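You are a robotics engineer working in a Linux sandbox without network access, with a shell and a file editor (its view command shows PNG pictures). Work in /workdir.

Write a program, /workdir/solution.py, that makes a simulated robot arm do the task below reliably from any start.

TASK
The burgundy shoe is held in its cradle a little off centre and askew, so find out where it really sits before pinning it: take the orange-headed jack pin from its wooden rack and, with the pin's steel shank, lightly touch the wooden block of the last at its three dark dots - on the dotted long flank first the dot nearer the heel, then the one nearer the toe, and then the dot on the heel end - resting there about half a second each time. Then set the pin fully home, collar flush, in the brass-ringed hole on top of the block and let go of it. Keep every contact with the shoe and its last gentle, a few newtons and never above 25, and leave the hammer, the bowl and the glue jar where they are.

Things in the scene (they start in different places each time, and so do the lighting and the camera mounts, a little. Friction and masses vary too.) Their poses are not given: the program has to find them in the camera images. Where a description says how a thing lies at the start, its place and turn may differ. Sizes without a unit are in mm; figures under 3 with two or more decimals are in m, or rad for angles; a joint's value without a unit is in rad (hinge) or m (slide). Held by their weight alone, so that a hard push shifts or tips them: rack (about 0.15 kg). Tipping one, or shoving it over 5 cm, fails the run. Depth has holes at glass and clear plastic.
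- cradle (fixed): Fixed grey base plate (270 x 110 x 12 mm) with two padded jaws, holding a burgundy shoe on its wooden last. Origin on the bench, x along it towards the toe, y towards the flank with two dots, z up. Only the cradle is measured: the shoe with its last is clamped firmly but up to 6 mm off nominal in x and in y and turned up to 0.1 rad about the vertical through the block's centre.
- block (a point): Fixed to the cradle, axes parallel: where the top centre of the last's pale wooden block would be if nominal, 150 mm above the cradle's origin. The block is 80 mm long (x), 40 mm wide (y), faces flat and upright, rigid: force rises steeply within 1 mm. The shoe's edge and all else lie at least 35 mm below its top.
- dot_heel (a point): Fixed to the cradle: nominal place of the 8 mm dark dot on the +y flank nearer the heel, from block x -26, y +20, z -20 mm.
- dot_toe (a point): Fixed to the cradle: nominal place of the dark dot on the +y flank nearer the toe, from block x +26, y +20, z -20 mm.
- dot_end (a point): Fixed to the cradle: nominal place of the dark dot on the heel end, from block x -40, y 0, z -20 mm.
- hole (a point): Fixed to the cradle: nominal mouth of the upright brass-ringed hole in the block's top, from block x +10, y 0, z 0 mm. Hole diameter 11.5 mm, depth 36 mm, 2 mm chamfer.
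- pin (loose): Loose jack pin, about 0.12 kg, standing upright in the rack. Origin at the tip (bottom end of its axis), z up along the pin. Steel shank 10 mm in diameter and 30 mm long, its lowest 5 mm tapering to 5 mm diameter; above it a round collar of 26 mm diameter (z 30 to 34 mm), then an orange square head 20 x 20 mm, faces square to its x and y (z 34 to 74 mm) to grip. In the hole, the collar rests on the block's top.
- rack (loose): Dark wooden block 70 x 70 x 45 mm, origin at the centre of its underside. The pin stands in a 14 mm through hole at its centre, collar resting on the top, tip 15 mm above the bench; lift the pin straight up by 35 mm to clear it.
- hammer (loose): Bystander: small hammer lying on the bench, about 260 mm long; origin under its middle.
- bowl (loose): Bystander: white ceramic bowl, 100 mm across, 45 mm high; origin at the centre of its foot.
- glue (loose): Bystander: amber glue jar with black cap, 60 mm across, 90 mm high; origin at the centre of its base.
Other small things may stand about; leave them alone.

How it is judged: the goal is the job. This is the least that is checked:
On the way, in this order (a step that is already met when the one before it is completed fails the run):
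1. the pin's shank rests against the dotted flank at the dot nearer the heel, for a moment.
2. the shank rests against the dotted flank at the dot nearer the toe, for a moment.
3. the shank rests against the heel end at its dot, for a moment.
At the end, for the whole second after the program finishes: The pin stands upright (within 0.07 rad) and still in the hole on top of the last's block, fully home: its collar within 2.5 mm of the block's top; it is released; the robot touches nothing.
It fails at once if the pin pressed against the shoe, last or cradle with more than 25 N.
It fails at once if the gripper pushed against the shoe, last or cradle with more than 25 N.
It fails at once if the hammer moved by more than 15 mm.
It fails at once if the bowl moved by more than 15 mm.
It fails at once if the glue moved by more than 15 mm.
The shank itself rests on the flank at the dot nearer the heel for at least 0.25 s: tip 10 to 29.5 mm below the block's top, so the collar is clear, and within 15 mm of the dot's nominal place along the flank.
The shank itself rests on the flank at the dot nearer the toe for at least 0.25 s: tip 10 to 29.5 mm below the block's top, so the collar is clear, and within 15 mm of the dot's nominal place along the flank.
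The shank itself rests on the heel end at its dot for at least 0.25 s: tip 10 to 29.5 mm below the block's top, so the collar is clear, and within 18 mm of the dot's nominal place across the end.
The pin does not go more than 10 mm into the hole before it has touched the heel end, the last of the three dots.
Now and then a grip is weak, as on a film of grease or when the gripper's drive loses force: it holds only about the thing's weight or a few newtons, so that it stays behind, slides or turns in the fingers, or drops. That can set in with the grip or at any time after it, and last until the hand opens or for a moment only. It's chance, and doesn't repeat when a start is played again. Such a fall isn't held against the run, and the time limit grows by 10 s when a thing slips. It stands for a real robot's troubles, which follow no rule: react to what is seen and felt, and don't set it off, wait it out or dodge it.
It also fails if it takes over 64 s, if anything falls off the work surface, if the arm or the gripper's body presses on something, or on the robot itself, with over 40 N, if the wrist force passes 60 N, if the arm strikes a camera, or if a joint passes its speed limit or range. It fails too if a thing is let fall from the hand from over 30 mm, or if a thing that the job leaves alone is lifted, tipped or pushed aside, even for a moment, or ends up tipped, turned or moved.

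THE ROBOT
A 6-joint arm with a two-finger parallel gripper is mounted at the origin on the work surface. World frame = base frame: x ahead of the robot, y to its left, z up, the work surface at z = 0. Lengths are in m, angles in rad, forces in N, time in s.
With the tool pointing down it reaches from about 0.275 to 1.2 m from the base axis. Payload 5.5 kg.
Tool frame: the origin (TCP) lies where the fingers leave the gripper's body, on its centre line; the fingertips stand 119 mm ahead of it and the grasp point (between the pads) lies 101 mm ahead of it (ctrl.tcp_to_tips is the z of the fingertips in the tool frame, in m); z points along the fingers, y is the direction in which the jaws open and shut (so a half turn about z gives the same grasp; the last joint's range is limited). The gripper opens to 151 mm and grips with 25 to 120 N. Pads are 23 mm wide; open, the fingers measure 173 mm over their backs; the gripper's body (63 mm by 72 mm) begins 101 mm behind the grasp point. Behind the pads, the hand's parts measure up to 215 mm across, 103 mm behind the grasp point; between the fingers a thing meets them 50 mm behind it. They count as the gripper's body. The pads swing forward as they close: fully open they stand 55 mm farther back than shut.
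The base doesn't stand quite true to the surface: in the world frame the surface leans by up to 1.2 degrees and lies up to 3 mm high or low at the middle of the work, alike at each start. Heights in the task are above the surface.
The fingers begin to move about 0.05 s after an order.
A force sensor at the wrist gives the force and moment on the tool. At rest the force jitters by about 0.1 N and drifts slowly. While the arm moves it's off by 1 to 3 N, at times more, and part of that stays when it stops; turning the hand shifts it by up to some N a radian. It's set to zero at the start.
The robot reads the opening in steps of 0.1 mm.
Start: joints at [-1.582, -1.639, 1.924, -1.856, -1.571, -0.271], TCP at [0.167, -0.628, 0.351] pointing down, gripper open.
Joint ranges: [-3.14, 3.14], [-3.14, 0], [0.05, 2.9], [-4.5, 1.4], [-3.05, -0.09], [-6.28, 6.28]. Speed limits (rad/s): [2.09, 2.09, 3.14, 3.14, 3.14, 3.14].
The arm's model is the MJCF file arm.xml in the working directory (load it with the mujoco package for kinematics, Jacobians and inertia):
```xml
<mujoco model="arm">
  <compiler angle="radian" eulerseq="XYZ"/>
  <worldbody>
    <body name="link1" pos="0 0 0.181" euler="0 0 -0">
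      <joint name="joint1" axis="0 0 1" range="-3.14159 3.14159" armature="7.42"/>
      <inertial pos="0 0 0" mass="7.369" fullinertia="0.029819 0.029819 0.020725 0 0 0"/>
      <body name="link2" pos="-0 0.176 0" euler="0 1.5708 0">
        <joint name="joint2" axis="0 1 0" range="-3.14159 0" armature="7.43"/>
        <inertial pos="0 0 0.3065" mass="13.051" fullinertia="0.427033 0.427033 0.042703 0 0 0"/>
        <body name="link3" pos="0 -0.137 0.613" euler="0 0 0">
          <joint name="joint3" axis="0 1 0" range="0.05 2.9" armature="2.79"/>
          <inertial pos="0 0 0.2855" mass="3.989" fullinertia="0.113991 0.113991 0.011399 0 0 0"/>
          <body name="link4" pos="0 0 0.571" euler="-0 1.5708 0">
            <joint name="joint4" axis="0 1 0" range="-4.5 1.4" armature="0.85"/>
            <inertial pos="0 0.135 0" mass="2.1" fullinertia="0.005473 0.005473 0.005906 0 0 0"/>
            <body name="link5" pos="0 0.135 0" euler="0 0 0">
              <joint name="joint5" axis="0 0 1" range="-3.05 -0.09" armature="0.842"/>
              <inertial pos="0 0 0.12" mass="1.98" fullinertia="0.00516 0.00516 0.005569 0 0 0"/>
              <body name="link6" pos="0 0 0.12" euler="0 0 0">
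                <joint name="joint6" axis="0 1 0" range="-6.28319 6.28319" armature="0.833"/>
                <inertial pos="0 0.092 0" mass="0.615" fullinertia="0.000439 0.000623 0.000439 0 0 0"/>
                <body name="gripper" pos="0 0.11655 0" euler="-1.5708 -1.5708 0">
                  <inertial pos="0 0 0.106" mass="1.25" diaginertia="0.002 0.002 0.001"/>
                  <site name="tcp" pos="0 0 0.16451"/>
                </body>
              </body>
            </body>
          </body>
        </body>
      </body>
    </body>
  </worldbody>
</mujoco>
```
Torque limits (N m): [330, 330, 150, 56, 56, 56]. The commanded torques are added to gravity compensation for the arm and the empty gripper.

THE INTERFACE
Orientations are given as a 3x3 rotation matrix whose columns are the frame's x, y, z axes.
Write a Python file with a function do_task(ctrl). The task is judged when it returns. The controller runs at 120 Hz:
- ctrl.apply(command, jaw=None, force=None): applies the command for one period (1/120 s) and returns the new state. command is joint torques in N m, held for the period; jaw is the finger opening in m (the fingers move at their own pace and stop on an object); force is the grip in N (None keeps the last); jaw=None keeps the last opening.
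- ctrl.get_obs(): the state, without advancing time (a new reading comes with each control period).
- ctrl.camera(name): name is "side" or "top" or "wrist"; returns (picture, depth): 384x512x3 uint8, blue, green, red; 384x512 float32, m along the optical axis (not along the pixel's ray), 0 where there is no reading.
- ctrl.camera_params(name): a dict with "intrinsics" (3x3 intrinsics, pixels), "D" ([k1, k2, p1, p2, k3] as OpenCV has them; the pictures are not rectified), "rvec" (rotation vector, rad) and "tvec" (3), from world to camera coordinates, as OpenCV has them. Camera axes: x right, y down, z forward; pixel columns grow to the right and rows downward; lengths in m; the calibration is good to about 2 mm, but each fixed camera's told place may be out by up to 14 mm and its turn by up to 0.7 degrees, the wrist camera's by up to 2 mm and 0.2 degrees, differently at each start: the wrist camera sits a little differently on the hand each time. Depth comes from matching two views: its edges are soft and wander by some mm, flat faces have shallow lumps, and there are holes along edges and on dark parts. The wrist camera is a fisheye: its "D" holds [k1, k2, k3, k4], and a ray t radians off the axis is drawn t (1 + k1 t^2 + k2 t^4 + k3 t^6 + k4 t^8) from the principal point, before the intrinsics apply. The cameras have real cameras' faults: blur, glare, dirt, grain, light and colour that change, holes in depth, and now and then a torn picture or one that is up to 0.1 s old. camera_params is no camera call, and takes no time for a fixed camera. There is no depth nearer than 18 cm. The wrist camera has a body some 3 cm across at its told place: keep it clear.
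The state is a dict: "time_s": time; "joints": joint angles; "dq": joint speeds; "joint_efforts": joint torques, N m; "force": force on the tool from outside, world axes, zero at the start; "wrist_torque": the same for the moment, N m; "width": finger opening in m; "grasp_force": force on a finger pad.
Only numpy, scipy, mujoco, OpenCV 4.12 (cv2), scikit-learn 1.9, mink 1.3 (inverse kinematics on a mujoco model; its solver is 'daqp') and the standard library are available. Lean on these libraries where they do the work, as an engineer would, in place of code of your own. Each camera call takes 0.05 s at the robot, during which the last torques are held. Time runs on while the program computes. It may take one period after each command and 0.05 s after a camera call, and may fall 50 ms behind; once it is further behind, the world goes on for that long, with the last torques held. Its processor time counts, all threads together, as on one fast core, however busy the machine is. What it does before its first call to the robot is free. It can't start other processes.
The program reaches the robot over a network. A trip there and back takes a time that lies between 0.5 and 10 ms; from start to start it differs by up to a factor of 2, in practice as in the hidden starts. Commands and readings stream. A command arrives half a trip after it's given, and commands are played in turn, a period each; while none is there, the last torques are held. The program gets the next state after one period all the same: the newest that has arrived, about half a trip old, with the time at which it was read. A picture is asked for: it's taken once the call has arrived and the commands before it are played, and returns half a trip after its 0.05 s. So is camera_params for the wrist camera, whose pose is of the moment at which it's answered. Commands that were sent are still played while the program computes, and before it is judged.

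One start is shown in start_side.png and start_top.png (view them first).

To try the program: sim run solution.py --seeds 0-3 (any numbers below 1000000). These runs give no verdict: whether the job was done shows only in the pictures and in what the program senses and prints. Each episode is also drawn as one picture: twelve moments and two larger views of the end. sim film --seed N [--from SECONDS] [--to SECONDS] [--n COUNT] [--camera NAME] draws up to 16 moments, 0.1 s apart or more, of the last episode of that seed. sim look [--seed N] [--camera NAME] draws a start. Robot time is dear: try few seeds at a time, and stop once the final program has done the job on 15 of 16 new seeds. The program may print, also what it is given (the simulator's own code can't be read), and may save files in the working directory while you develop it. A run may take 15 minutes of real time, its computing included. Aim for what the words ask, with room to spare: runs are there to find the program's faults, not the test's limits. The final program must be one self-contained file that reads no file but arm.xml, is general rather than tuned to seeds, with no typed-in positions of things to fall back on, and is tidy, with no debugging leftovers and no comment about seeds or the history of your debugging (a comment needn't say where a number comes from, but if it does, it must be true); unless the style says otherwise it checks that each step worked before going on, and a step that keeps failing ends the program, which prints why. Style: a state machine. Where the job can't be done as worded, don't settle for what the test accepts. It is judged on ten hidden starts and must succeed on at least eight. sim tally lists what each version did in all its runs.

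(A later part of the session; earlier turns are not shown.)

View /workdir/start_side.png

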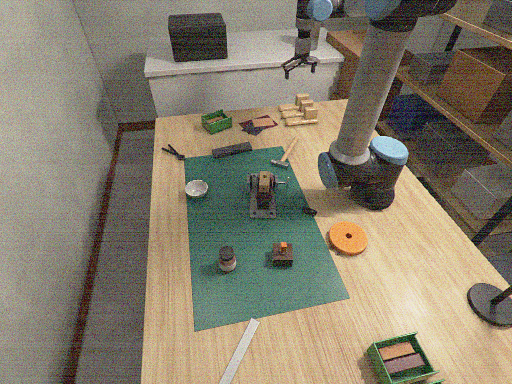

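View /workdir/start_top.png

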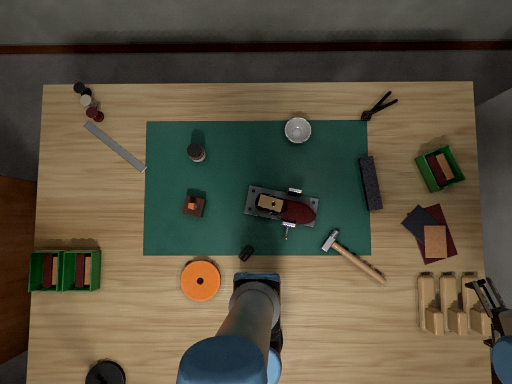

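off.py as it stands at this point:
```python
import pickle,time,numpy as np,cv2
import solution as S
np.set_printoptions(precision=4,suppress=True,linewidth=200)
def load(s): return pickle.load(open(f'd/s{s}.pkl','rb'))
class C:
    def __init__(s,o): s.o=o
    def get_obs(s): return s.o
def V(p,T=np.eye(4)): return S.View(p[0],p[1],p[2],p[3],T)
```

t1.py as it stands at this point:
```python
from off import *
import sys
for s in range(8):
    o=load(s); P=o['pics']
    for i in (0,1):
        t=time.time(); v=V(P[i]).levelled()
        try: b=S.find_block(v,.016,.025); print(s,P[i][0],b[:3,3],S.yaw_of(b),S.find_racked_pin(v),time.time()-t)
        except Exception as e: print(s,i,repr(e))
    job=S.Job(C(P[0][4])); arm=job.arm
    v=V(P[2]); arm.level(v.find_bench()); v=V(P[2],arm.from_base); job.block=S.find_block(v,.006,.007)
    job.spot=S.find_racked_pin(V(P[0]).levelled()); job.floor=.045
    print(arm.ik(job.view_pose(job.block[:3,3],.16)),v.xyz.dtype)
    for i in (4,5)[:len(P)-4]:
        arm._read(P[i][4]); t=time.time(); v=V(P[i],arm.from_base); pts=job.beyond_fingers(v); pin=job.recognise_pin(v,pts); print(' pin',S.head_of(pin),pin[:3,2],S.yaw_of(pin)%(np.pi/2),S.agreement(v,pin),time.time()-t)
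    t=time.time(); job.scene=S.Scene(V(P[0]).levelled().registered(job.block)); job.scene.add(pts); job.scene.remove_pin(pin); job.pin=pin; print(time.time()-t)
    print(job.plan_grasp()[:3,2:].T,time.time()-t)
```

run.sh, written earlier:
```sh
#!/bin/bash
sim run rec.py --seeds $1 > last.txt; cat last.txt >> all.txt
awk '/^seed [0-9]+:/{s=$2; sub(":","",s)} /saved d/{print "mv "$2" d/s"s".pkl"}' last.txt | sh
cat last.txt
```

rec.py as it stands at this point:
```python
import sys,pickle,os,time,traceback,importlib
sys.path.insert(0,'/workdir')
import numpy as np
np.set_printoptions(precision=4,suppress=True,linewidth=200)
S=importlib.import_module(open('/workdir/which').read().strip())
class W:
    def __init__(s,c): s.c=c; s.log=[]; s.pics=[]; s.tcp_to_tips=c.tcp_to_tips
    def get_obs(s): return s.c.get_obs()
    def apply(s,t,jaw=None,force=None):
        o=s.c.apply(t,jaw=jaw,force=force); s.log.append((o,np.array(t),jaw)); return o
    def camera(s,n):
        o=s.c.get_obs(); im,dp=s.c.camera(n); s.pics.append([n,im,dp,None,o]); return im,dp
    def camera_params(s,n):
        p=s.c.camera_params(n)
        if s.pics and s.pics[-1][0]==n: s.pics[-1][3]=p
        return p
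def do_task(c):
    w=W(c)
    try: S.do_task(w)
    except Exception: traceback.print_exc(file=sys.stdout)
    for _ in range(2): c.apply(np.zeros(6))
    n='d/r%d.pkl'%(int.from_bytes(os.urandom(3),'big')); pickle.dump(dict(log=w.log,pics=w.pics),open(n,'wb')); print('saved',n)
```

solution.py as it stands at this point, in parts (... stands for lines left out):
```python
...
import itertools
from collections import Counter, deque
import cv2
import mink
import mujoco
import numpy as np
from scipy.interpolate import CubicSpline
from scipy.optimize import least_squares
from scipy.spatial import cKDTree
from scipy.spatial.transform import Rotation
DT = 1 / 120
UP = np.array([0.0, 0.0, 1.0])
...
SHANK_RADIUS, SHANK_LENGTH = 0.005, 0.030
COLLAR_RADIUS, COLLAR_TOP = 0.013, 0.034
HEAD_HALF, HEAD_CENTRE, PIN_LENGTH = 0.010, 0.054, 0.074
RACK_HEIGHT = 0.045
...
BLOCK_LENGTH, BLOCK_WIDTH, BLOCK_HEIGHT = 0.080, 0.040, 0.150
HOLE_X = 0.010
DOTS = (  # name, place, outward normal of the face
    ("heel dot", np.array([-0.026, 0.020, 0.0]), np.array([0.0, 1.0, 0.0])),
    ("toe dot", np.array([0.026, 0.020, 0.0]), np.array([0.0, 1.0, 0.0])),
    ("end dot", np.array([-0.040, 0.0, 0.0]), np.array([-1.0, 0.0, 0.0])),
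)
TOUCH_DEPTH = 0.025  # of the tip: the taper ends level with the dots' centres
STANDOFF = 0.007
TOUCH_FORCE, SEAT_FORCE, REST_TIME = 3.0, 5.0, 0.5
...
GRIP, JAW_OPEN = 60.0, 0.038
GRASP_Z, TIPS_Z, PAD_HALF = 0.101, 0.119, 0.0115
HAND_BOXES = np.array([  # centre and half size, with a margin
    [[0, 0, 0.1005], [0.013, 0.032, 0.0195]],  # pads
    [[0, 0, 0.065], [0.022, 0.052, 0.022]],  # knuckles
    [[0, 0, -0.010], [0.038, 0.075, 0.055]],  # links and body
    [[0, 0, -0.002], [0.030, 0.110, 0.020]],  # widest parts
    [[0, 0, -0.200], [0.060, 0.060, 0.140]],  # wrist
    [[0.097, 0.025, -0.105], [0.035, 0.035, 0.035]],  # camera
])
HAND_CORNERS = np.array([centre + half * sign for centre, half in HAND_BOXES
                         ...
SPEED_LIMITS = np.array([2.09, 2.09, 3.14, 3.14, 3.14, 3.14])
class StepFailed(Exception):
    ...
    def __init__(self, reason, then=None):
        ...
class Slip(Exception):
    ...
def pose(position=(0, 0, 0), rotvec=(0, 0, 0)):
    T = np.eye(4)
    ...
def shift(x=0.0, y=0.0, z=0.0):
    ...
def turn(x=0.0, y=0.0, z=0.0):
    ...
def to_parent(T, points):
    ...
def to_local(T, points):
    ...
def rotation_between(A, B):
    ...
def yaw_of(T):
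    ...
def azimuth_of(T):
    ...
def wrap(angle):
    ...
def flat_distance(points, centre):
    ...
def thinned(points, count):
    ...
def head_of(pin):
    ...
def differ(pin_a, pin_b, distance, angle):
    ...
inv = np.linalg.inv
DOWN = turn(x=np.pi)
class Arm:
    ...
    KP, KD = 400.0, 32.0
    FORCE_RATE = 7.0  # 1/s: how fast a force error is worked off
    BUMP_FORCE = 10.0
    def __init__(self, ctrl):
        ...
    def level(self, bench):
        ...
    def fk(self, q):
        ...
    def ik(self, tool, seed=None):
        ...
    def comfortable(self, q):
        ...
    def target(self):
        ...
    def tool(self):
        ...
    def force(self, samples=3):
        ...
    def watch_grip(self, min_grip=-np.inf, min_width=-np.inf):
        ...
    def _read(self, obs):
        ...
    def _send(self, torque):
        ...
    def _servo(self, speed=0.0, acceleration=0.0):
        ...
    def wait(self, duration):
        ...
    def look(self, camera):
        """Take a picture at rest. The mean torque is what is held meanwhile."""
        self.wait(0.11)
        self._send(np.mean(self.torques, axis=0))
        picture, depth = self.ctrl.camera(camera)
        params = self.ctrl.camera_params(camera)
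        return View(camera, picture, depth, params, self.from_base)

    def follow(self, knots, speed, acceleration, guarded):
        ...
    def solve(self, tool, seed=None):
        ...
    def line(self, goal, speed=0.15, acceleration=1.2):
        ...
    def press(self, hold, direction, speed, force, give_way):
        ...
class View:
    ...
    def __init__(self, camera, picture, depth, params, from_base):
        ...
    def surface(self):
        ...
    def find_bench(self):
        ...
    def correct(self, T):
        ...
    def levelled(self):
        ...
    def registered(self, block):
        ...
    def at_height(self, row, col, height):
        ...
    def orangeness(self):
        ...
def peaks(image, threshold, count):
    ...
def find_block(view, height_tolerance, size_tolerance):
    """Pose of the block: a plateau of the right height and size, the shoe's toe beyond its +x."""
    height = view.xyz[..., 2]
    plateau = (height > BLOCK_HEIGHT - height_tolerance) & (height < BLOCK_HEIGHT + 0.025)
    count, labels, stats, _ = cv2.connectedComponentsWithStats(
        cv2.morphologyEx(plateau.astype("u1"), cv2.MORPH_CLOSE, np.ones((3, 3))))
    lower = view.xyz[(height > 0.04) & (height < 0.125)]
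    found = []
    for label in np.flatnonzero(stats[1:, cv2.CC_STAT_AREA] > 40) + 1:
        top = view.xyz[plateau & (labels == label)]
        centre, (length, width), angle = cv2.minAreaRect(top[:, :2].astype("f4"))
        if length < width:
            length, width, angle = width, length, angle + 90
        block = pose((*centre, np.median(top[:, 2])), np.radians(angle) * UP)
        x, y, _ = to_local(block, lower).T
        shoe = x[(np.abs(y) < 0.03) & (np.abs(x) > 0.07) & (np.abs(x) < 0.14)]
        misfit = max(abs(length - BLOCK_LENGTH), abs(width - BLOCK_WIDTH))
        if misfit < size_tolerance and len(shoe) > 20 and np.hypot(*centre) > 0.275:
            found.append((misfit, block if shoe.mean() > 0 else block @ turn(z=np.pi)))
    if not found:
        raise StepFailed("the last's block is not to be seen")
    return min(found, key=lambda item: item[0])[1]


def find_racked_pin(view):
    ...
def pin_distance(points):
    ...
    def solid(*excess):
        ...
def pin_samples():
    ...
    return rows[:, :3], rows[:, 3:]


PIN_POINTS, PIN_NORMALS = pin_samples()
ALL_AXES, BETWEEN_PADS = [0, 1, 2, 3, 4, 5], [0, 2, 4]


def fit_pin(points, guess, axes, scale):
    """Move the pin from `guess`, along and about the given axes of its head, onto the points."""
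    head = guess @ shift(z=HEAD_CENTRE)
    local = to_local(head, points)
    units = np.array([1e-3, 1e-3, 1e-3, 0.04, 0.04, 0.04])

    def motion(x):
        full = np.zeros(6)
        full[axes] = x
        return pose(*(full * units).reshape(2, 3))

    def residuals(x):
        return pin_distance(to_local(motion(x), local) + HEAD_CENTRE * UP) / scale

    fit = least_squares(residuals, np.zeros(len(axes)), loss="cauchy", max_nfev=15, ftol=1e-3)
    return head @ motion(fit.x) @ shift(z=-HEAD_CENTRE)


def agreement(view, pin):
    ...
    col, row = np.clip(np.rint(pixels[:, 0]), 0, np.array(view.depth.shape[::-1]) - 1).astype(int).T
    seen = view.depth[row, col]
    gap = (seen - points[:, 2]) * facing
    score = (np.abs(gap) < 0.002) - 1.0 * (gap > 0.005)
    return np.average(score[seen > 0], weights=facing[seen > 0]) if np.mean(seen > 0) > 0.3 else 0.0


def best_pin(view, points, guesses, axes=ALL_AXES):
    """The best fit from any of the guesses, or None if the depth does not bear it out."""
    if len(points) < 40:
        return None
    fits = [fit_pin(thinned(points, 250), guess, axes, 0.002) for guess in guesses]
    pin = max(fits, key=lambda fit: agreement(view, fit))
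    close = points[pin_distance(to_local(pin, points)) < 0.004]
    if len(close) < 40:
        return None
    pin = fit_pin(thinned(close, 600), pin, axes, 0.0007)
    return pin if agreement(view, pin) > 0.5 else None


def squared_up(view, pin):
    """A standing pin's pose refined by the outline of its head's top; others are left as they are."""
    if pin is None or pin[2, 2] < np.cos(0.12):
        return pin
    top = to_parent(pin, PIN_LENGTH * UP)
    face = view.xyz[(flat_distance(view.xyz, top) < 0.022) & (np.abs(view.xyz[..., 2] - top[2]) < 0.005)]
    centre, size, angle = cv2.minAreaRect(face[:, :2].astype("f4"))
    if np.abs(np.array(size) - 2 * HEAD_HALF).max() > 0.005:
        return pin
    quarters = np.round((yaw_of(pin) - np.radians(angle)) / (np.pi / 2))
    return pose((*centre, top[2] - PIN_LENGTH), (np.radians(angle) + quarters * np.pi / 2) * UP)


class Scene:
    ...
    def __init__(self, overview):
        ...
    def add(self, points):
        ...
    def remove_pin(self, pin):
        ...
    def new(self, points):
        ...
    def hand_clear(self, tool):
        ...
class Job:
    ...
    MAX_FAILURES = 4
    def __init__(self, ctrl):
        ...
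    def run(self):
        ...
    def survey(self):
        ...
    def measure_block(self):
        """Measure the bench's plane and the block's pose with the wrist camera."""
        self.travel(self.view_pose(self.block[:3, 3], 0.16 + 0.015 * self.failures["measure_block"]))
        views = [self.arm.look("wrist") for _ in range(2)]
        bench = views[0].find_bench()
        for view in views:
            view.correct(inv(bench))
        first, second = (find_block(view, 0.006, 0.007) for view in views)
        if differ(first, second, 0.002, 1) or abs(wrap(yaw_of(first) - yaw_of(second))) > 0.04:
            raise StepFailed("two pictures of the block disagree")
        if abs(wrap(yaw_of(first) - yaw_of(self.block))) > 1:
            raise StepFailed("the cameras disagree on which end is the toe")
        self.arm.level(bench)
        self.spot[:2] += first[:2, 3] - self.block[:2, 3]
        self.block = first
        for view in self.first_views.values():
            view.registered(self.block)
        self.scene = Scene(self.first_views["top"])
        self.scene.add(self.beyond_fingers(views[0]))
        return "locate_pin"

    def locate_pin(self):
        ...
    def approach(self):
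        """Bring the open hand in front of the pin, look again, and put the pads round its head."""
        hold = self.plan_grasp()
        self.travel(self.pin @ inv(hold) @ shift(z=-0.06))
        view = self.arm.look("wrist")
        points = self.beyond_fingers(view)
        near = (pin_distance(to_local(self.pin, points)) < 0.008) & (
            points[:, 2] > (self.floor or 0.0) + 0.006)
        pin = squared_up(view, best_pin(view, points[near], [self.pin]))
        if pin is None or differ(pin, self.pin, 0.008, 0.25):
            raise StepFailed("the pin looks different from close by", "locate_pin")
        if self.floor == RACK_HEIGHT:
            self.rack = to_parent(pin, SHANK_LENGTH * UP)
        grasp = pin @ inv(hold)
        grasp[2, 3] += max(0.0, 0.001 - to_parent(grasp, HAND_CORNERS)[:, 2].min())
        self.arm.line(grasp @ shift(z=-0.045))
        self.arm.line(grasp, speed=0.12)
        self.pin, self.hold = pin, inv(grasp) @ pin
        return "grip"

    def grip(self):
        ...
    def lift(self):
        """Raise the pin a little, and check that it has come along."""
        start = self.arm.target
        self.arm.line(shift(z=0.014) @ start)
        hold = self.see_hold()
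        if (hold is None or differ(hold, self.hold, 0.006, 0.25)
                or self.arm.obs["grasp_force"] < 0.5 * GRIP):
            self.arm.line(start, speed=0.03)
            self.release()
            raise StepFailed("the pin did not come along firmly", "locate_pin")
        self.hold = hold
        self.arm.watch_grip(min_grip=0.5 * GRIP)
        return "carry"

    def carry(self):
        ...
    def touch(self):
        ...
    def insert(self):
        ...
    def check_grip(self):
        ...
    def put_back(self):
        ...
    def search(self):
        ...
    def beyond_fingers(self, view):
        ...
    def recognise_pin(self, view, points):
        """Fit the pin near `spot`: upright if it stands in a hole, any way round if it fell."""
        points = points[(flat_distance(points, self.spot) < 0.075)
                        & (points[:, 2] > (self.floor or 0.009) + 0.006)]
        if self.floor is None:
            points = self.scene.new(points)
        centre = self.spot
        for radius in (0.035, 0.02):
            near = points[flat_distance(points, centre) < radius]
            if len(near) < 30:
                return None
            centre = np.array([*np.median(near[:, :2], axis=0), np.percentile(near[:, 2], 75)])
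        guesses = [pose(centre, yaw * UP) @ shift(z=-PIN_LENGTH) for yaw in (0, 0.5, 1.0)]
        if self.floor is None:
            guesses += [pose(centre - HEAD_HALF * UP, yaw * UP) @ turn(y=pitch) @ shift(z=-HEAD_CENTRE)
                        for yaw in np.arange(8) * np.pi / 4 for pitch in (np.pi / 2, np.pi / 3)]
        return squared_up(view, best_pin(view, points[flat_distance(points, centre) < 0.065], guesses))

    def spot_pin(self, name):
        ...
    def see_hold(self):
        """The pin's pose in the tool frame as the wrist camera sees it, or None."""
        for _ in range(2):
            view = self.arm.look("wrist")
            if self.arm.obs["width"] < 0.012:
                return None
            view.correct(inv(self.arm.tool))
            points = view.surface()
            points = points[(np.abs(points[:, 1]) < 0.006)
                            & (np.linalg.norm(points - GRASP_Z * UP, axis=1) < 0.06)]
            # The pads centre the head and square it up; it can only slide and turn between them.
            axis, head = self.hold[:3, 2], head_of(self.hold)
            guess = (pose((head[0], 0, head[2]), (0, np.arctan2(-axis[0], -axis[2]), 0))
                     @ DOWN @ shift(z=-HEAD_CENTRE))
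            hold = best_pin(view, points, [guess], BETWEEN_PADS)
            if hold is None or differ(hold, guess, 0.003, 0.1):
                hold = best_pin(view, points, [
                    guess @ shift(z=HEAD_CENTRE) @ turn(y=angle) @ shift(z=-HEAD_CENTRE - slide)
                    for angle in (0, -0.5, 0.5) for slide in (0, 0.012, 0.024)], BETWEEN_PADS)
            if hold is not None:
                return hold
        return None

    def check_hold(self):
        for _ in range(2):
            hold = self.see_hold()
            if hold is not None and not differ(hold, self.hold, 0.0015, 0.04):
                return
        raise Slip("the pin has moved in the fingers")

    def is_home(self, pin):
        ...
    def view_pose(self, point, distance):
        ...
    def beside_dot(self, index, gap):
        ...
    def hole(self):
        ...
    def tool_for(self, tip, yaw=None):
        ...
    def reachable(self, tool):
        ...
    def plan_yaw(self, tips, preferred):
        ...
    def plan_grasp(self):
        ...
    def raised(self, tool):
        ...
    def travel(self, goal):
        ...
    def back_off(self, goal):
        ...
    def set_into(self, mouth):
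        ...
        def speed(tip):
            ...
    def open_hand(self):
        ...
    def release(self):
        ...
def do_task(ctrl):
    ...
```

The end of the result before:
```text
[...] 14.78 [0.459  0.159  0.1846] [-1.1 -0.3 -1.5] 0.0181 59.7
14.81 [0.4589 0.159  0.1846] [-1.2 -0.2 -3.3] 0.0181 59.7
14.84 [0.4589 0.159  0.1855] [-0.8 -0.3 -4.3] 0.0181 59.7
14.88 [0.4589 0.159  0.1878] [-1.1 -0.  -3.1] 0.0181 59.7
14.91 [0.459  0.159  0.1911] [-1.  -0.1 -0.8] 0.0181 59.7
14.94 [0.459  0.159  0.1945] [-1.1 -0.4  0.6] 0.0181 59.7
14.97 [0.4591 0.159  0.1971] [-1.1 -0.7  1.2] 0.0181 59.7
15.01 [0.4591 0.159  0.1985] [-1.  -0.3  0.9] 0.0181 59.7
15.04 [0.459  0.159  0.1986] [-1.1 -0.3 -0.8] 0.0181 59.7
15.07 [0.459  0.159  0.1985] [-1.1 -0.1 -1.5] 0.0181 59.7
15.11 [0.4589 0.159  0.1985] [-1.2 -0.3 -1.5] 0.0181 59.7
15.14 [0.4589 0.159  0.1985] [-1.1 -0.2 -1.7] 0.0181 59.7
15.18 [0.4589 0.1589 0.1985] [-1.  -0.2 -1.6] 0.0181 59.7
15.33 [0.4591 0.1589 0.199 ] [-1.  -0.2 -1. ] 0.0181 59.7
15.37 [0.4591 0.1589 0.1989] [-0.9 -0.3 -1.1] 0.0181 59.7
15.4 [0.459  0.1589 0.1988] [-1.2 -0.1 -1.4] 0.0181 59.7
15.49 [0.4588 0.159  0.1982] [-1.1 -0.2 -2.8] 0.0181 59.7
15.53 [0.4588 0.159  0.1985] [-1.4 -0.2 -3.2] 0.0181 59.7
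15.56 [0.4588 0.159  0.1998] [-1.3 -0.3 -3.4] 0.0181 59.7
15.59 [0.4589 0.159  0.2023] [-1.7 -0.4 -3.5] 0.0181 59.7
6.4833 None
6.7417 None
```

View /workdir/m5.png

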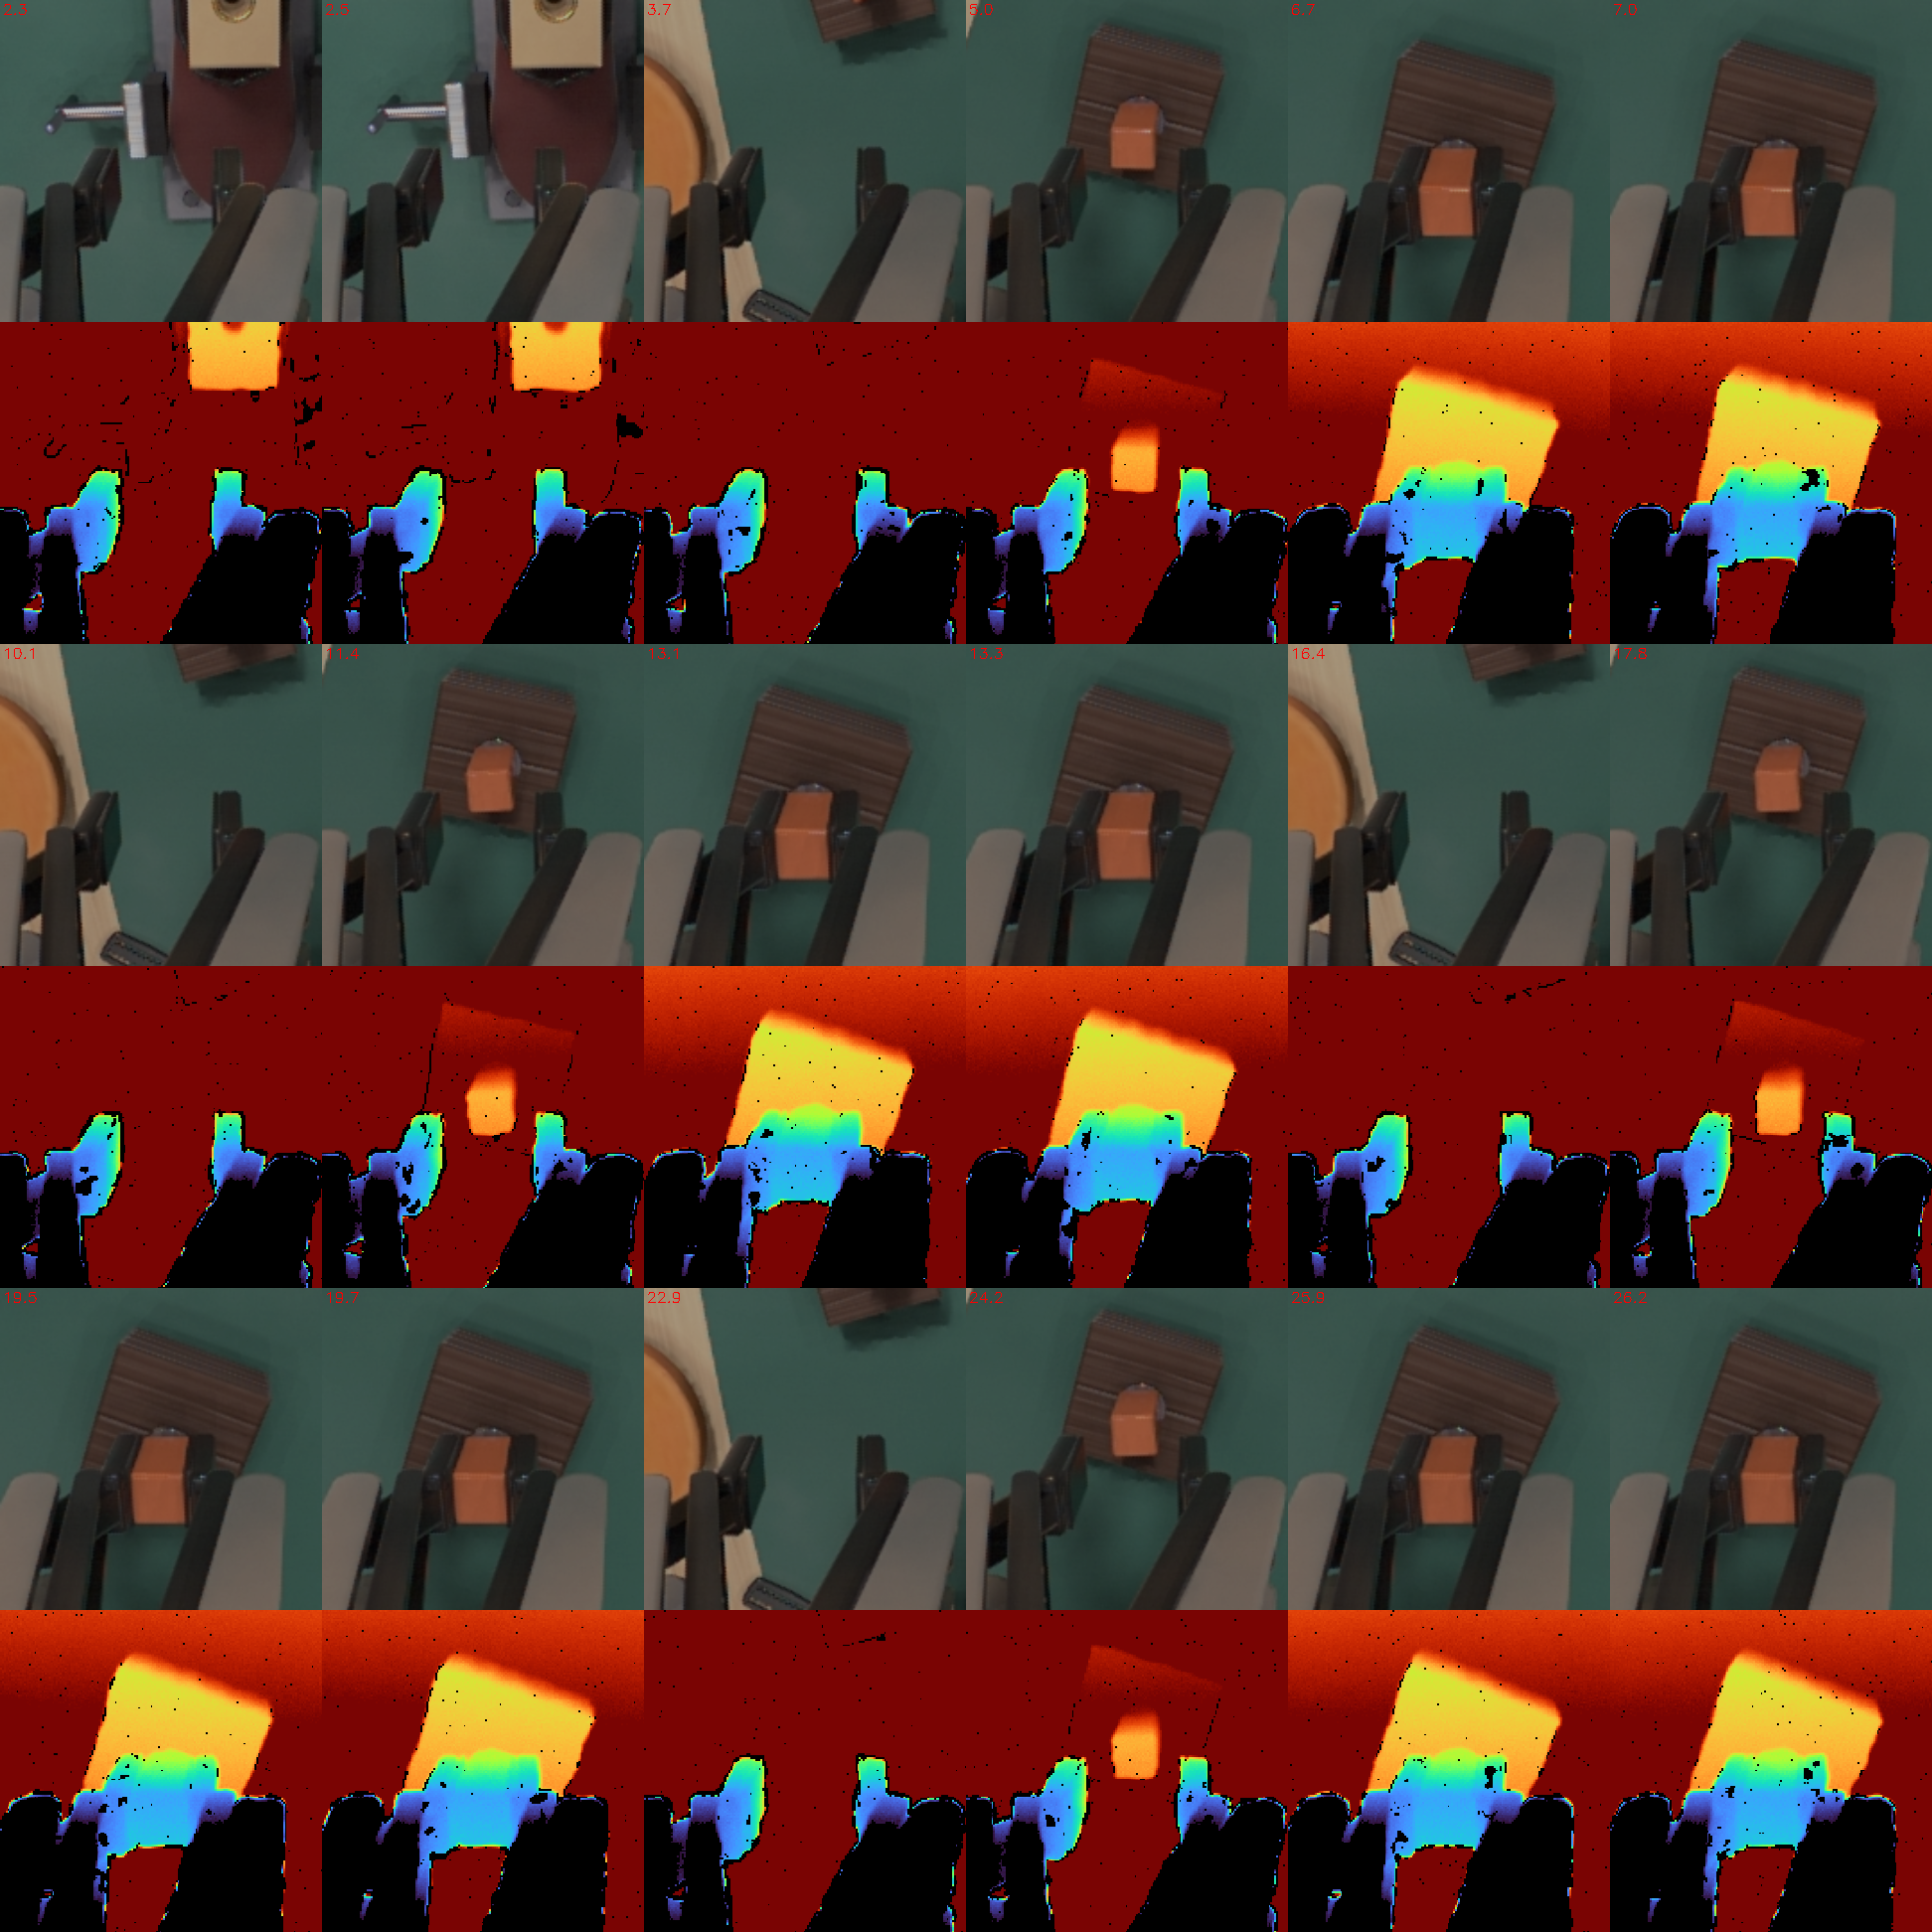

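```bash
cd /workdir; python - <<'E'
from off import *
for s in (5,7):
    o=load(s); P=o['pics']; job=S.Job(C(P[0][4])); arm=job.arm
    v=V(P[2]); arm.level(v.find_bench()); g=S.shift(z=.156)@S.DOWN
    for p in P[6:8]:
        arm._read(p[4]); view=V(p,arm.from_base); view.correct(S.inv(arm.tool)); pts=view.surface()
        pts=pts[(abs(pts[:,1])<.006)&(np.linalg.norm(pts-.101*S.UP,axis=1)<.06)]
        print(len(pts),(pts[:,2]>.13).sum(),S.agreement(view,g))
        for q in (pts,pts[pts[:,2]<.13]):
            f=S.fit_pin(S.thinned(q,250),g,S.BETWEEN_PADS,.002); print(S.head_of(f),f[:3,2],S.agreement(view,f))
E
```

```text
1509 599 0.8394255136606146
[ 0.0046 -0.      0.101 ] [-0.3937 -0.     -0.9192] 0.017968655634141108
[ 0.0002 -0.      0.102 ] [ 0.0126 -0.     -0.9999] 0.868297857627696
1507 589 0.8392935221867881
[ 0.0047 -0.      0.1015] [-0.3936 -0.     -0.9193] 0.11979642445736215
[ 0.0002 -0.      0.1025] [ 0.0181 -0.     -0.9998] 0.8784929560420878
1496 571 0.8394316365213859
[ 0.0038 -0.      0.1007] [-0.4094 -0.     -0.9124] 0.11484098053534389
[-0.0002 -0.      0.1021] [-0.0047 -0.     -1.    ] 0.8300192615852586
1494 568 0.8380471517558492
[ 0.0037 -0.      0.1014] [-0.4069 -0.     -0.9135] 0.0490621274221458
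[-0.0003 -0.      0.1026] [-0.0071 -0.     -1.    ] 0.8240693990957799
```

```bash
cd /workdir; cat > ed.py <<'E'
s=open('solution.py').read()
def rep(a,b):
    global s
    assert s.count(a)==1,(s.count(a),a); s=s.replace(a,b); open('solution.py','w').write(s)
E
python - <<'E'
from ed import rep
rep('''def best_pin(view, points, guesses, axes=ALL_AXES):
    """The best fit from any of the guesses, or None if the depth does not bear it out."""
    if len(points) < 40:
        return None
    fits = [fit_pin(thinned(points, 250), guess, axes, 0.002) for guess in guesses]
    pin = max(fits, key=lambda fit: agreement(view, fit))
    close = points[pin_distance(to_local(pin, points)) < 0.004]
    if len(close) < 40:
        return None
    pin = fit_pin(thinned(close, 600), pin, axes, 0.0007)
''','''def best_pin(view, points, guesses, reach, axes=ALL_AXES):
    """The best fit from any of the guesses, or None if the depth does not bear it out."""
    if len(points) < 40:
        return None
    sparse = thinned(points, 500)
    fits = [fit_pin(sparse, guess, axes, reach, 0.002) for guess in guesses]
    pin = max(fits, key=lambda fit: agreement(view, fit))
    pin = fit_pin(thinned(points, 1500), pin, axes, 0.003, 0.0007)
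''')
rep('''def fit_pin(points, guess, axes, scale):
    """Move the pin from `guess`, along and about the given axes of its head, onto the points."""
''','''def fit_pin(points, guess, axes, reach, scale):
    """Move the pin, along and about the given axes of its head, onto the points within reach."""
    points = points[pin_distance(to_local(guess, points)) < reach]
    if len(points) < 20:
        return guess
''')
rep("best_pin(view, points[near], [self.pin])","best_pin(view, points[points[:, 2] > (self.floor or 0.0) + 0.006],\n                                         [self.pin], 0.007)")
rep('''        near = (pin_distance(to_local(self.pin, points)) < 0.008) & (
            points[:, 2] > (self.floor or 0.0) + 0.006)
''','''        points = points[flat_distance(points, head_of(self.pin)) < 0.065]
''')
rep("        return squared_up(view, best_pin(view, points[flat_distance(points, centre) < 0.065], guesses))",
"        points = points[flat_distance(points, centre) < 0.065]\n        return squared_up(view, best_pin(view, points, guesses, 0.015))")
rep("[guess], BETWEEN_PADS)","[guess], 0.004, BETWEEN_PADS)")
rep("for angle in (0, -0.5, 0.5) for slide in (0, 0.012, 0.024)], BETWEEN_PADS)","for angle in (0, -0.35, 0.35, -0.8, 0.8) for slide in (0, 0.01, 0.02)\n                ], 0.007, BETWEEN_PADS)")
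rep('''            self.arm.line(start, speed=0.03)
''','''            for _, force in self.arm.press(self.hold, -UP, lambda _: 0.012, TOUCH_FORCE, False):
                if force > TOUCH_FORCE / 2 or self.arm.target[2, 3] < start[2, 3]:
                    break
''')
E
cat > t2.py <<'E'
from off import *
for s in range(10):
    o=load(s); P=o['pics']; job=S.Job(C(P[0][4])); arm=job.arm
    v=V(P[2]); arm.level(v.find_bench()); R=[]
    for p in P[6:]:
        if not .016<p[4]['width']<.021: continue
        job.hold=S.shift(z=.156)@S.DOWN
        arm._read(p[4]); arm.look=lambda n:V(p,arm.from_base); h=job.see_hold()
        R.append('None' if h is None else '%.1f,%.1f,%.0f'%(S.head_of(h)[0]*1e3,S.head_of(h)[2]*1e3,h[0,2]*1e3))
    print(s,' | '.join(R))
E
python t2.py; python t1.py | grep pin
```

```text
0 -1.0,103.4,-3 | -1.3,103.3,2 | -1.1,103.3,-5 | -1.0,103.3,-10 | -1.2,103.4,-2 | -0.9,103.3,-6 | -1.0,103.4,7 | -1.2,103.3,-1 | -1.1,103.3,-9
1 -0.1,102.0,-14 | 0.1,102.1,-5 | -0.2,102.1,-15 | -0.2,101.9,-0 | -0.0,102.1,-7 | -0.1,102.1,-0 | 0.1,102.0,-10 | -0.1,102.0,-1 | 0.1,102.2,-4
2 -0.4,102.0,2 | -0.4,101.9,12 | -0.4,102.0,5 | -0.4,101.8,7 | -0.3,102.0,0 | -0.2,101.9,5 | -0.3,102.0,10 | -0.4,101.9,21 | -0.5,102.0,15
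3 -0.5,101.8,-3
4 0.2,102.3,8 | -0.2,102.9,5 | 0.1,102.3,7 | -0.1,103.0,11 | -0.1,115.6,-8 | 0.0,102.2,6 | -0.2,103.0,14
5 0.2,102.1,20 | 0.2,102.6,15 | 0.5,102.3,32 | 0.4,102.8,19 | 0.4,102.2,37 | 0.3,102.5,29 | 0.4,102.3,21 | 0.4,102.9,23
6 -0.1,102.2,3 | -0.1,102.6,3 | 0.4,102.2,14 | 0.2,102.6,15 | 0.3,102.2,10 | 0.4,102.5,3 | -0.5,101.9,5 | -0.4,102.2,14
7 -0.2,102.0,-5 | -0.2,102.5,-3 | 0.4,102.0,-9 | 0.6,102.4,3 | 0.5,102.0,-7 | 0.4,102.6,-3 | 0.4,102.0,-7 | 0.3,102.1,-6 | 0.5,102.1,-14 | 0.4,102.1,-2 | 0.5,102.2,-0 | 0.6,102.2,-10
8 0.4,102.1,-13 | 0.5,102.7,-5 | 0.3,102.3,5 | -0.2,102.7,5 | 0.1,102.2,-10 | 0.1,102.7,-12 | 0.1,102.1,-7 | 0.3,102.3,-1 | -0.1,102.3,-20 | 0.2,102.4,-13 | 0.1,102.3,-19 | -0.0,102.4,-4 | 0.2,102.4,-17
9 -0.5,102.4,40 | -0.6,102.7,45 | -0.7,102.3,2 | -0.7,102.9,5 | -0.3,102.3,45 | -0.2,102.9,34 | 0.4,102.6,36 | 0.5,103.0,28
 pin [0.4817 0.173  0.0678] [0. 0. 1.] 0.3714191928769868 1.0 0.1617271900177002
 pin [0.483  0.1749 0.0677] [0. 0. 1.] 0.43850322205067405 1.0 0.2096414566040039
 pin [0.377  0.2916 0.0688] [0. 0. 1.] 0.10080997664569287 1.0 0.14080071449279785
 pin [0.3772 0.291  0.0688] [0. 0. 1.] 0.0991359801634963 1.0 0.18540525436401367
 pin [0.5202 0.2875 0.0685] [0. 0. 1.] 0.051043406292787266 1.0 0.1190335750579834
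 pin [0.5208 0.2876 0.0687] [0. 0. 1.] 1.5652130095695456 1.0 0.16738533973693848
 pin [0.4788 0.3769 0.0687] [0. 0. 1.] 0.030228301499107157 1.0 0.09810757637023926
 pin [0.4794 0.3774 0.0688] [0. 0. 1.] 0.003559137426201114 0.9602688575862083 0.12920093536376953
 pin [0.547  0.3011 0.0684] [0. 0. 1.] 0.632568669501616 0.9199918013841969 0.1460254192352295
 pin [0.5476 0.2995 0.0682] [ 0.0019 -0.0223  0.9998] 0.6491388269549505 0.8718195152918096 0.1779041290283203
 pin [0.4155 0.3056 0.0683] [0. 0. 1.] 0.42165589854726476 0.9600792815120833 0.12214207649230957
 pin [0.4162 0.3071 0.068 ] [0.0243 0.0106 0.9996] 0.42944558796125154 0.8101737028021442 0.14272475242614746
 pin [0.4177 0.2501 0.0688] [0. 0. 1.] 1.2958573016514596 1.0 0.1332852840423584
 pin [0.4171 0.2504 0.0687] [-0.0211  0.0072  0.9998] 1.3198823267590032 0.8475968372190772 0.17905974388122559
 pin [0.4583 0.1599 0.0689] [0. 0. 1.] 1.3510369341734656 1.0 0.13074946403503418
 pin [0.46   0.1588 0.0689] [ 0.0099 -0.0126  0.9999] 1.3695845659512949 0.7233416707836858 0.14632272720336914
```

```bash
cd /workdir; python - <<'E'
from ed import rep
rep('''    face = view.xyz[(flat_distance(view.xyz, top) < 0.022) & (np.abs(view.xyz[..., 2] - top[2]) < 0.005)]
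''','''    level = (flat_distance(view.xyz, top) < 0.02) & (np.abs(view.xyz[..., 2] - top[2]) < 0.005)
    if level.sum() < 40:
        return pin
    labels = cv2.connectedComponents(level.astype("u1"), connectivity=4)[1]
    face = view.xyz[labels == np.bincount(labels[level]).argmax()]
''')
rep('''        params = self.ctrl.camera_params(camera)
''','''        params = self.ctrl.camera_params(camera)
        self._read(self.ctrl.get_obs())
''')
rep("0.0015, 0.04)","0.0015, 0.05)")
E
python t1.py | grep pin; python - <<'E'
from off import *
o=load(4); print([(round(ob['time_s'],1),round(ob['grasp_force']),round(ob['width'],4)) for ob,t,j in o['log'][::12] if 19<ob['time_s']<22.5])
for s in (0,2,7):
    v=V(load(s)['pics'][1]).levelled(); h=v.xyz[...,2]
    pl=(h>.134)&(h<.175); n,l,st,_=cv2.connectedComponentsWithStats(cv2.morphologyEx(pl.astype('u1'),cv2.MORPH_CLOSE,np.ones((3,3))))
    for k in range(1,n):
        t=v.xyz[pl&(l==k)]
        if len(t)>40 and .3<t[0,0]<.8 and abs(t[0,1])<.4:
            r=cv2.minAreaRect(t[:,:2].astype('f4')); print(s,len(t),r)
E
```

```text
 pin [0.4817 0.173  0.0678] [0. 0. 1.] 0.3714191928769868 1.0 0.11544322967529297
 pin [0.483  0.1749 0.0677] [0. 0. 1.] 0.43850322205067405 1.0 0.14249825477600098
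 pin [0.377  0.2916 0.0688] [0. 0. 1.] 0.10080997664569287 1.0 0.13243961334228516
 pin [0.3772 0.291  0.0688] [0. 0. 1.] 0.0991359801634963 1.0 0.16828298568725586
 pin [0.5202 0.2875 0.0685] [0. 0. 1.] 0.051043406292787266 1.0 0.12035512924194336
 pin [0.5208 0.2876 0.0687] [0. 0. 1.] 1.5652130095695456 1.0 0.17117857933044434
 pin [0.4788 0.3769 0.0687] [0. 0. 1.] 0.030228301499107157 1.0 0.1352083683013916
 pin [0.4794 0.3774 0.0688] [0. 0. 1.] 0.003559137426201114 0.9602688575862083 0.11649847030639648
 pin [0.547  0.3011 0.0684] [0. 0. 1.] 0.632568669501616 0.9199918013841969 0.11289525032043457
 pin [0.5465 0.3011 0.0682] [0. 0. 1.] 0.6774894726095004 0.8924648596641981 0.14110136032104492
 pin [0.4155 0.3056 0.0683] [0. 0. 1.] 0.42165589854726476 0.9600792815120833 0.08993935585021973
 pin [0.4144 0.3068 0.068 ] [0. 0. 1.] 0.394498912542427 0.8872735226320458 0.12459707260131836
 pin [0.4177 0.2501 0.0688] [0. 0. 1.] 1.2958573016514596 1.0 0.15991449356079102
 pin [0.4178 0.2502 0.0687] [0. 0. 1.] 1.2804615673897117 0.8935898933802521 0.17042112350463867
 pin [0.4583 0.1599 0.0689] [0. 0. 1.] 1.3510369341734656 1.0 0.18672800064086914
 pin [0.4584 0.1598 0.0689] [0. 0. 1.] 1.3362204374488098 0.8903514929719423 0.17937469482421875
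[(19.0, 0, 0.0379), (19.2, 0, 0.0379), (19.3, 0, 0.0379), (19.4, 0, 0.0379), (19.5, 0, 0.0379), (19.6, 0, 0.0379), (19.7, 0, 0.0379), (19.8, 0, 0.0379), (19.9, 0, 0.0379), (20.0, 0, 0.0379), (20.1, 0, 0.0379), (20.2, 0, 0.0374), (20.3, 0, 0.0224), (20.4, 60, 0.0181), (20.5, 60, 0.0181), (20.6, 11, 0.0197), (20.7, 3, 0.0198), (20.8, 3, 0.0198), (21.0, 4, 0.0198), (21.1, 4, 0.0198), (21.2, 4, 0.0198), (21.3, 4, 0.0198), (21.4, 4, 0.0198), (21.5, 3, 0.0198), (21.6, 3, 0.0198), (21.7, 3, 0.0198), (21.8, 3, 0.0198), (21.9, 0, 0.025), (22.0, 0, 0.0378), (22.1, 0, 0.0379), (22.2, 0, 0.0379), (22.3, 0, 0.0379), (22.4, 0, 0.0379)]
0 121 ((0.5075026154518127, -0.14983437955379486), (0.08526544272899628, 0.033356934785842896), 78.2196273803711)
2 161 ((0.6085527539253235, -0.008587833493947983), (0.08367281407117844, 0.04311298578977585), 78.99503326416016)
7 141 ((0.48082423210144043, -0.09525734186172485), (0.08994276076555252, 0.037132490426301956), 75.5152587890625)
```

```bash
cd /workdir; python - <<'E'
from ed import rep
rep('''        if misfit < size_tolerance and len(shoe) > 20 and np.hypot(*centre) > 0.275:
            found.append((misfit, block if shoe.mean() > 0 else block @ turn(z=np.pi)))
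''','''        if misfit < size_tolerance and np.hypot(*centre) > 0.275:
            found.append((misfit + 0.01 * (len(shoe) < 20),
                          block if shoe.sum() > 0 else block @ turn(z=np.pi)))
''')
rep('''            raise StepFailed("the cameras disagree on which end is the toe")''','''            self.block = self.block @ turn(z=np.pi)
            raise StepFailed("the toe is at the other end")''')
s=open('rec.py').read()
s=s.replace("""        o=s.c.apply(t,jaw=jaw,force=force); s.log""","""        now=s.c.get_obs()
        if s.t0 is None and now['grasp_force']>50: s.t0=now['time_s']
        dt=-1 if s.t0 is None or MODE=='none' else now['time_s']-s.t0-s.when
        if dt>0 and not s.said: s.said=True; print('   INJECT',MODE,'at %.1f'%now['time_s'])
        if MODE=='drop' and 0<dt<.15: jaw=.022
        if MODE=='slide' and 0<dt<s.dur: jaw=.0203
        if MODE=='weak' and dt>0 and not s.over:
            s.weak=True
            if jaw>.03: s.weak=False; s.over=True
        o=s.c.apply(t,jaw=jaw,force=force)
        if s.weak: o=dict(o,grasp_force=min(4,o['grasp_force']))
        s.log""").replace("s.log=[];","s.log=[]; s.t0=None; s.said=s.weak=s.over=False; r=np.random.default_rng(); s.when=r.uniform(float(LO),float(HI)); s.dur=r.uniform(.02,.06);").replace("class W:","MODE,LO,HI=open('/workdir/inject').read().split()\nclass W:")
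s=s.replace("def get_obs(s): return s.c.get_obs()","def get_obs(s): return dict(s.c.get_obs(),grasp_force=4) if s.weak else s.c.get_obs()")
open('rec.py','w').write(s)
E
python t1.py | grep -E "side|Step"; echo none 0 0 > inject; ./run.sh 10-13
```

```text
0 side [ 0.5075 -0.1498  0.148 ] -1.7764026161192108 [0.4728 0.1744 0.085 ] 0.18928098678588867
1 side [0.422  0.0484 0.1485] -1.3329545863592889 [0.3704 0.2795 0.085 ] 0.13597702980041504
2 side [ 0.6086 -0.0086  0.1473] -1.7628692304077551 [0.5353 0.2992 0.085 ] 0.12299346923828125
3 side [0.519  0.0384 0.1469] -1.6286652193856643 [0.4798 0.3761 0.085 ] 0.14674043655395508
4 side [ 0.6671 -0.0225  0.1487] -1.7433226932710095 [0.5404 0.2957 0.085 ] 0.11378669738769531
5 side [0.5373 0.0787 0.1487] -1.655780060866252 [0.4066 0.2958 0.085 ] 0.10126256942749023
6 side [ 0.4846 -0.0763  0.1477] -1.5577733639943818 [0.4177 0.2609 0.085 ] 0.1340780258178711
7 side [ 0.4808 -0.0953  0.1473] -1.8236027522250666 [0.4596 0.1638 0.085 ] 0.12099456787109375
seed 10: ran (23.22 s, 0.05 s of it while the program computed)
  peaks (forces smoothed over 0.04 s; joint_speed as a share of its limit): {'wrist_N': 8.88, 'joint_speed': 0.6}
  printed:
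     11.1 s  touched the heel dot with 2.9 N, +0.1 mm from where it was seen
     13.5 s  touched the toe dot with 3.0 N, -0.0 mm from where it was seen
     16.2 s  touched the end dot with 2.8 N, +0.5 mm from where it was seen
     21.7 s  the pin is home
    saved d/r6380279.pkl
seed 11: ran (23.87 s)
  peaks (forces smoothed over 0.04 s; joint_speed as a share of its limit): {'wrist_N': 8.66, 'joint_speed': 0.65}
  printed:
     11.7 s  touched the heel dot with 3.0 N, -2.4 mm from where it was seen
     14.2 s  touched the toe dot with 2.8 N, -2.4 mm from where it was seen
     16.9 s  touched the end dot with 2.8 N, +0.6 mm from where it was seen
     22.4 s  the pin is home
    saved d/r2993895.pkl
seed 12: ran (29.73 s, 0.06 s of it while the program computed)
  peaks (forces smoothed over 0.04 s; joint_speed as a share of its limit): {'wrist_N': 8.19, 'joint_speed': 0.62}
  printed:
      8.7 s  lift: the pin did not come along firmly
     17.5 s  touched the heel dot with 2.8 N, -1.5 mm from where it was seen
     19.9 s  touched the toe dot with 2.9 N, -1.2 mm from where it was seen
     22.7 s  touched the end dot with 2.9 N, +0.4 mm from where it was seen
     28.2 s  the pin is home
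    saved d/r10402553.pkl
seed 13: ran (23.47 s, 0.07 s of it while the program computed)
  peaks (forces smoothed over 0.04 s; joint_speed as a share of its limit): {'wrist_N': 8.72, 'joint_speed': 0.61}
  printed:
     11.2 s  touched the heel dot with 3.0 N, -2.1 mm from where it was seen
     13.6 s  touched the toe dot with 2.8 N, -2.0 mm from where it was seen
     16.4 s  touched the end dot with 2.9 N, +0.7 mm from where it was seen
     21.9 s  the pin is home
    saved d/r4896799.pkl
seed 10 drawn, picture: /workdir/pics/film_19_10.png
seed 11 drawn, picture: /workdir/pics/film_19_11.png
seed 12 drawn, picture: /workdir/pics/film_19_12.png
seed 13 drawn, picture: /workdir/pics/film_19_13.png
4 run
```

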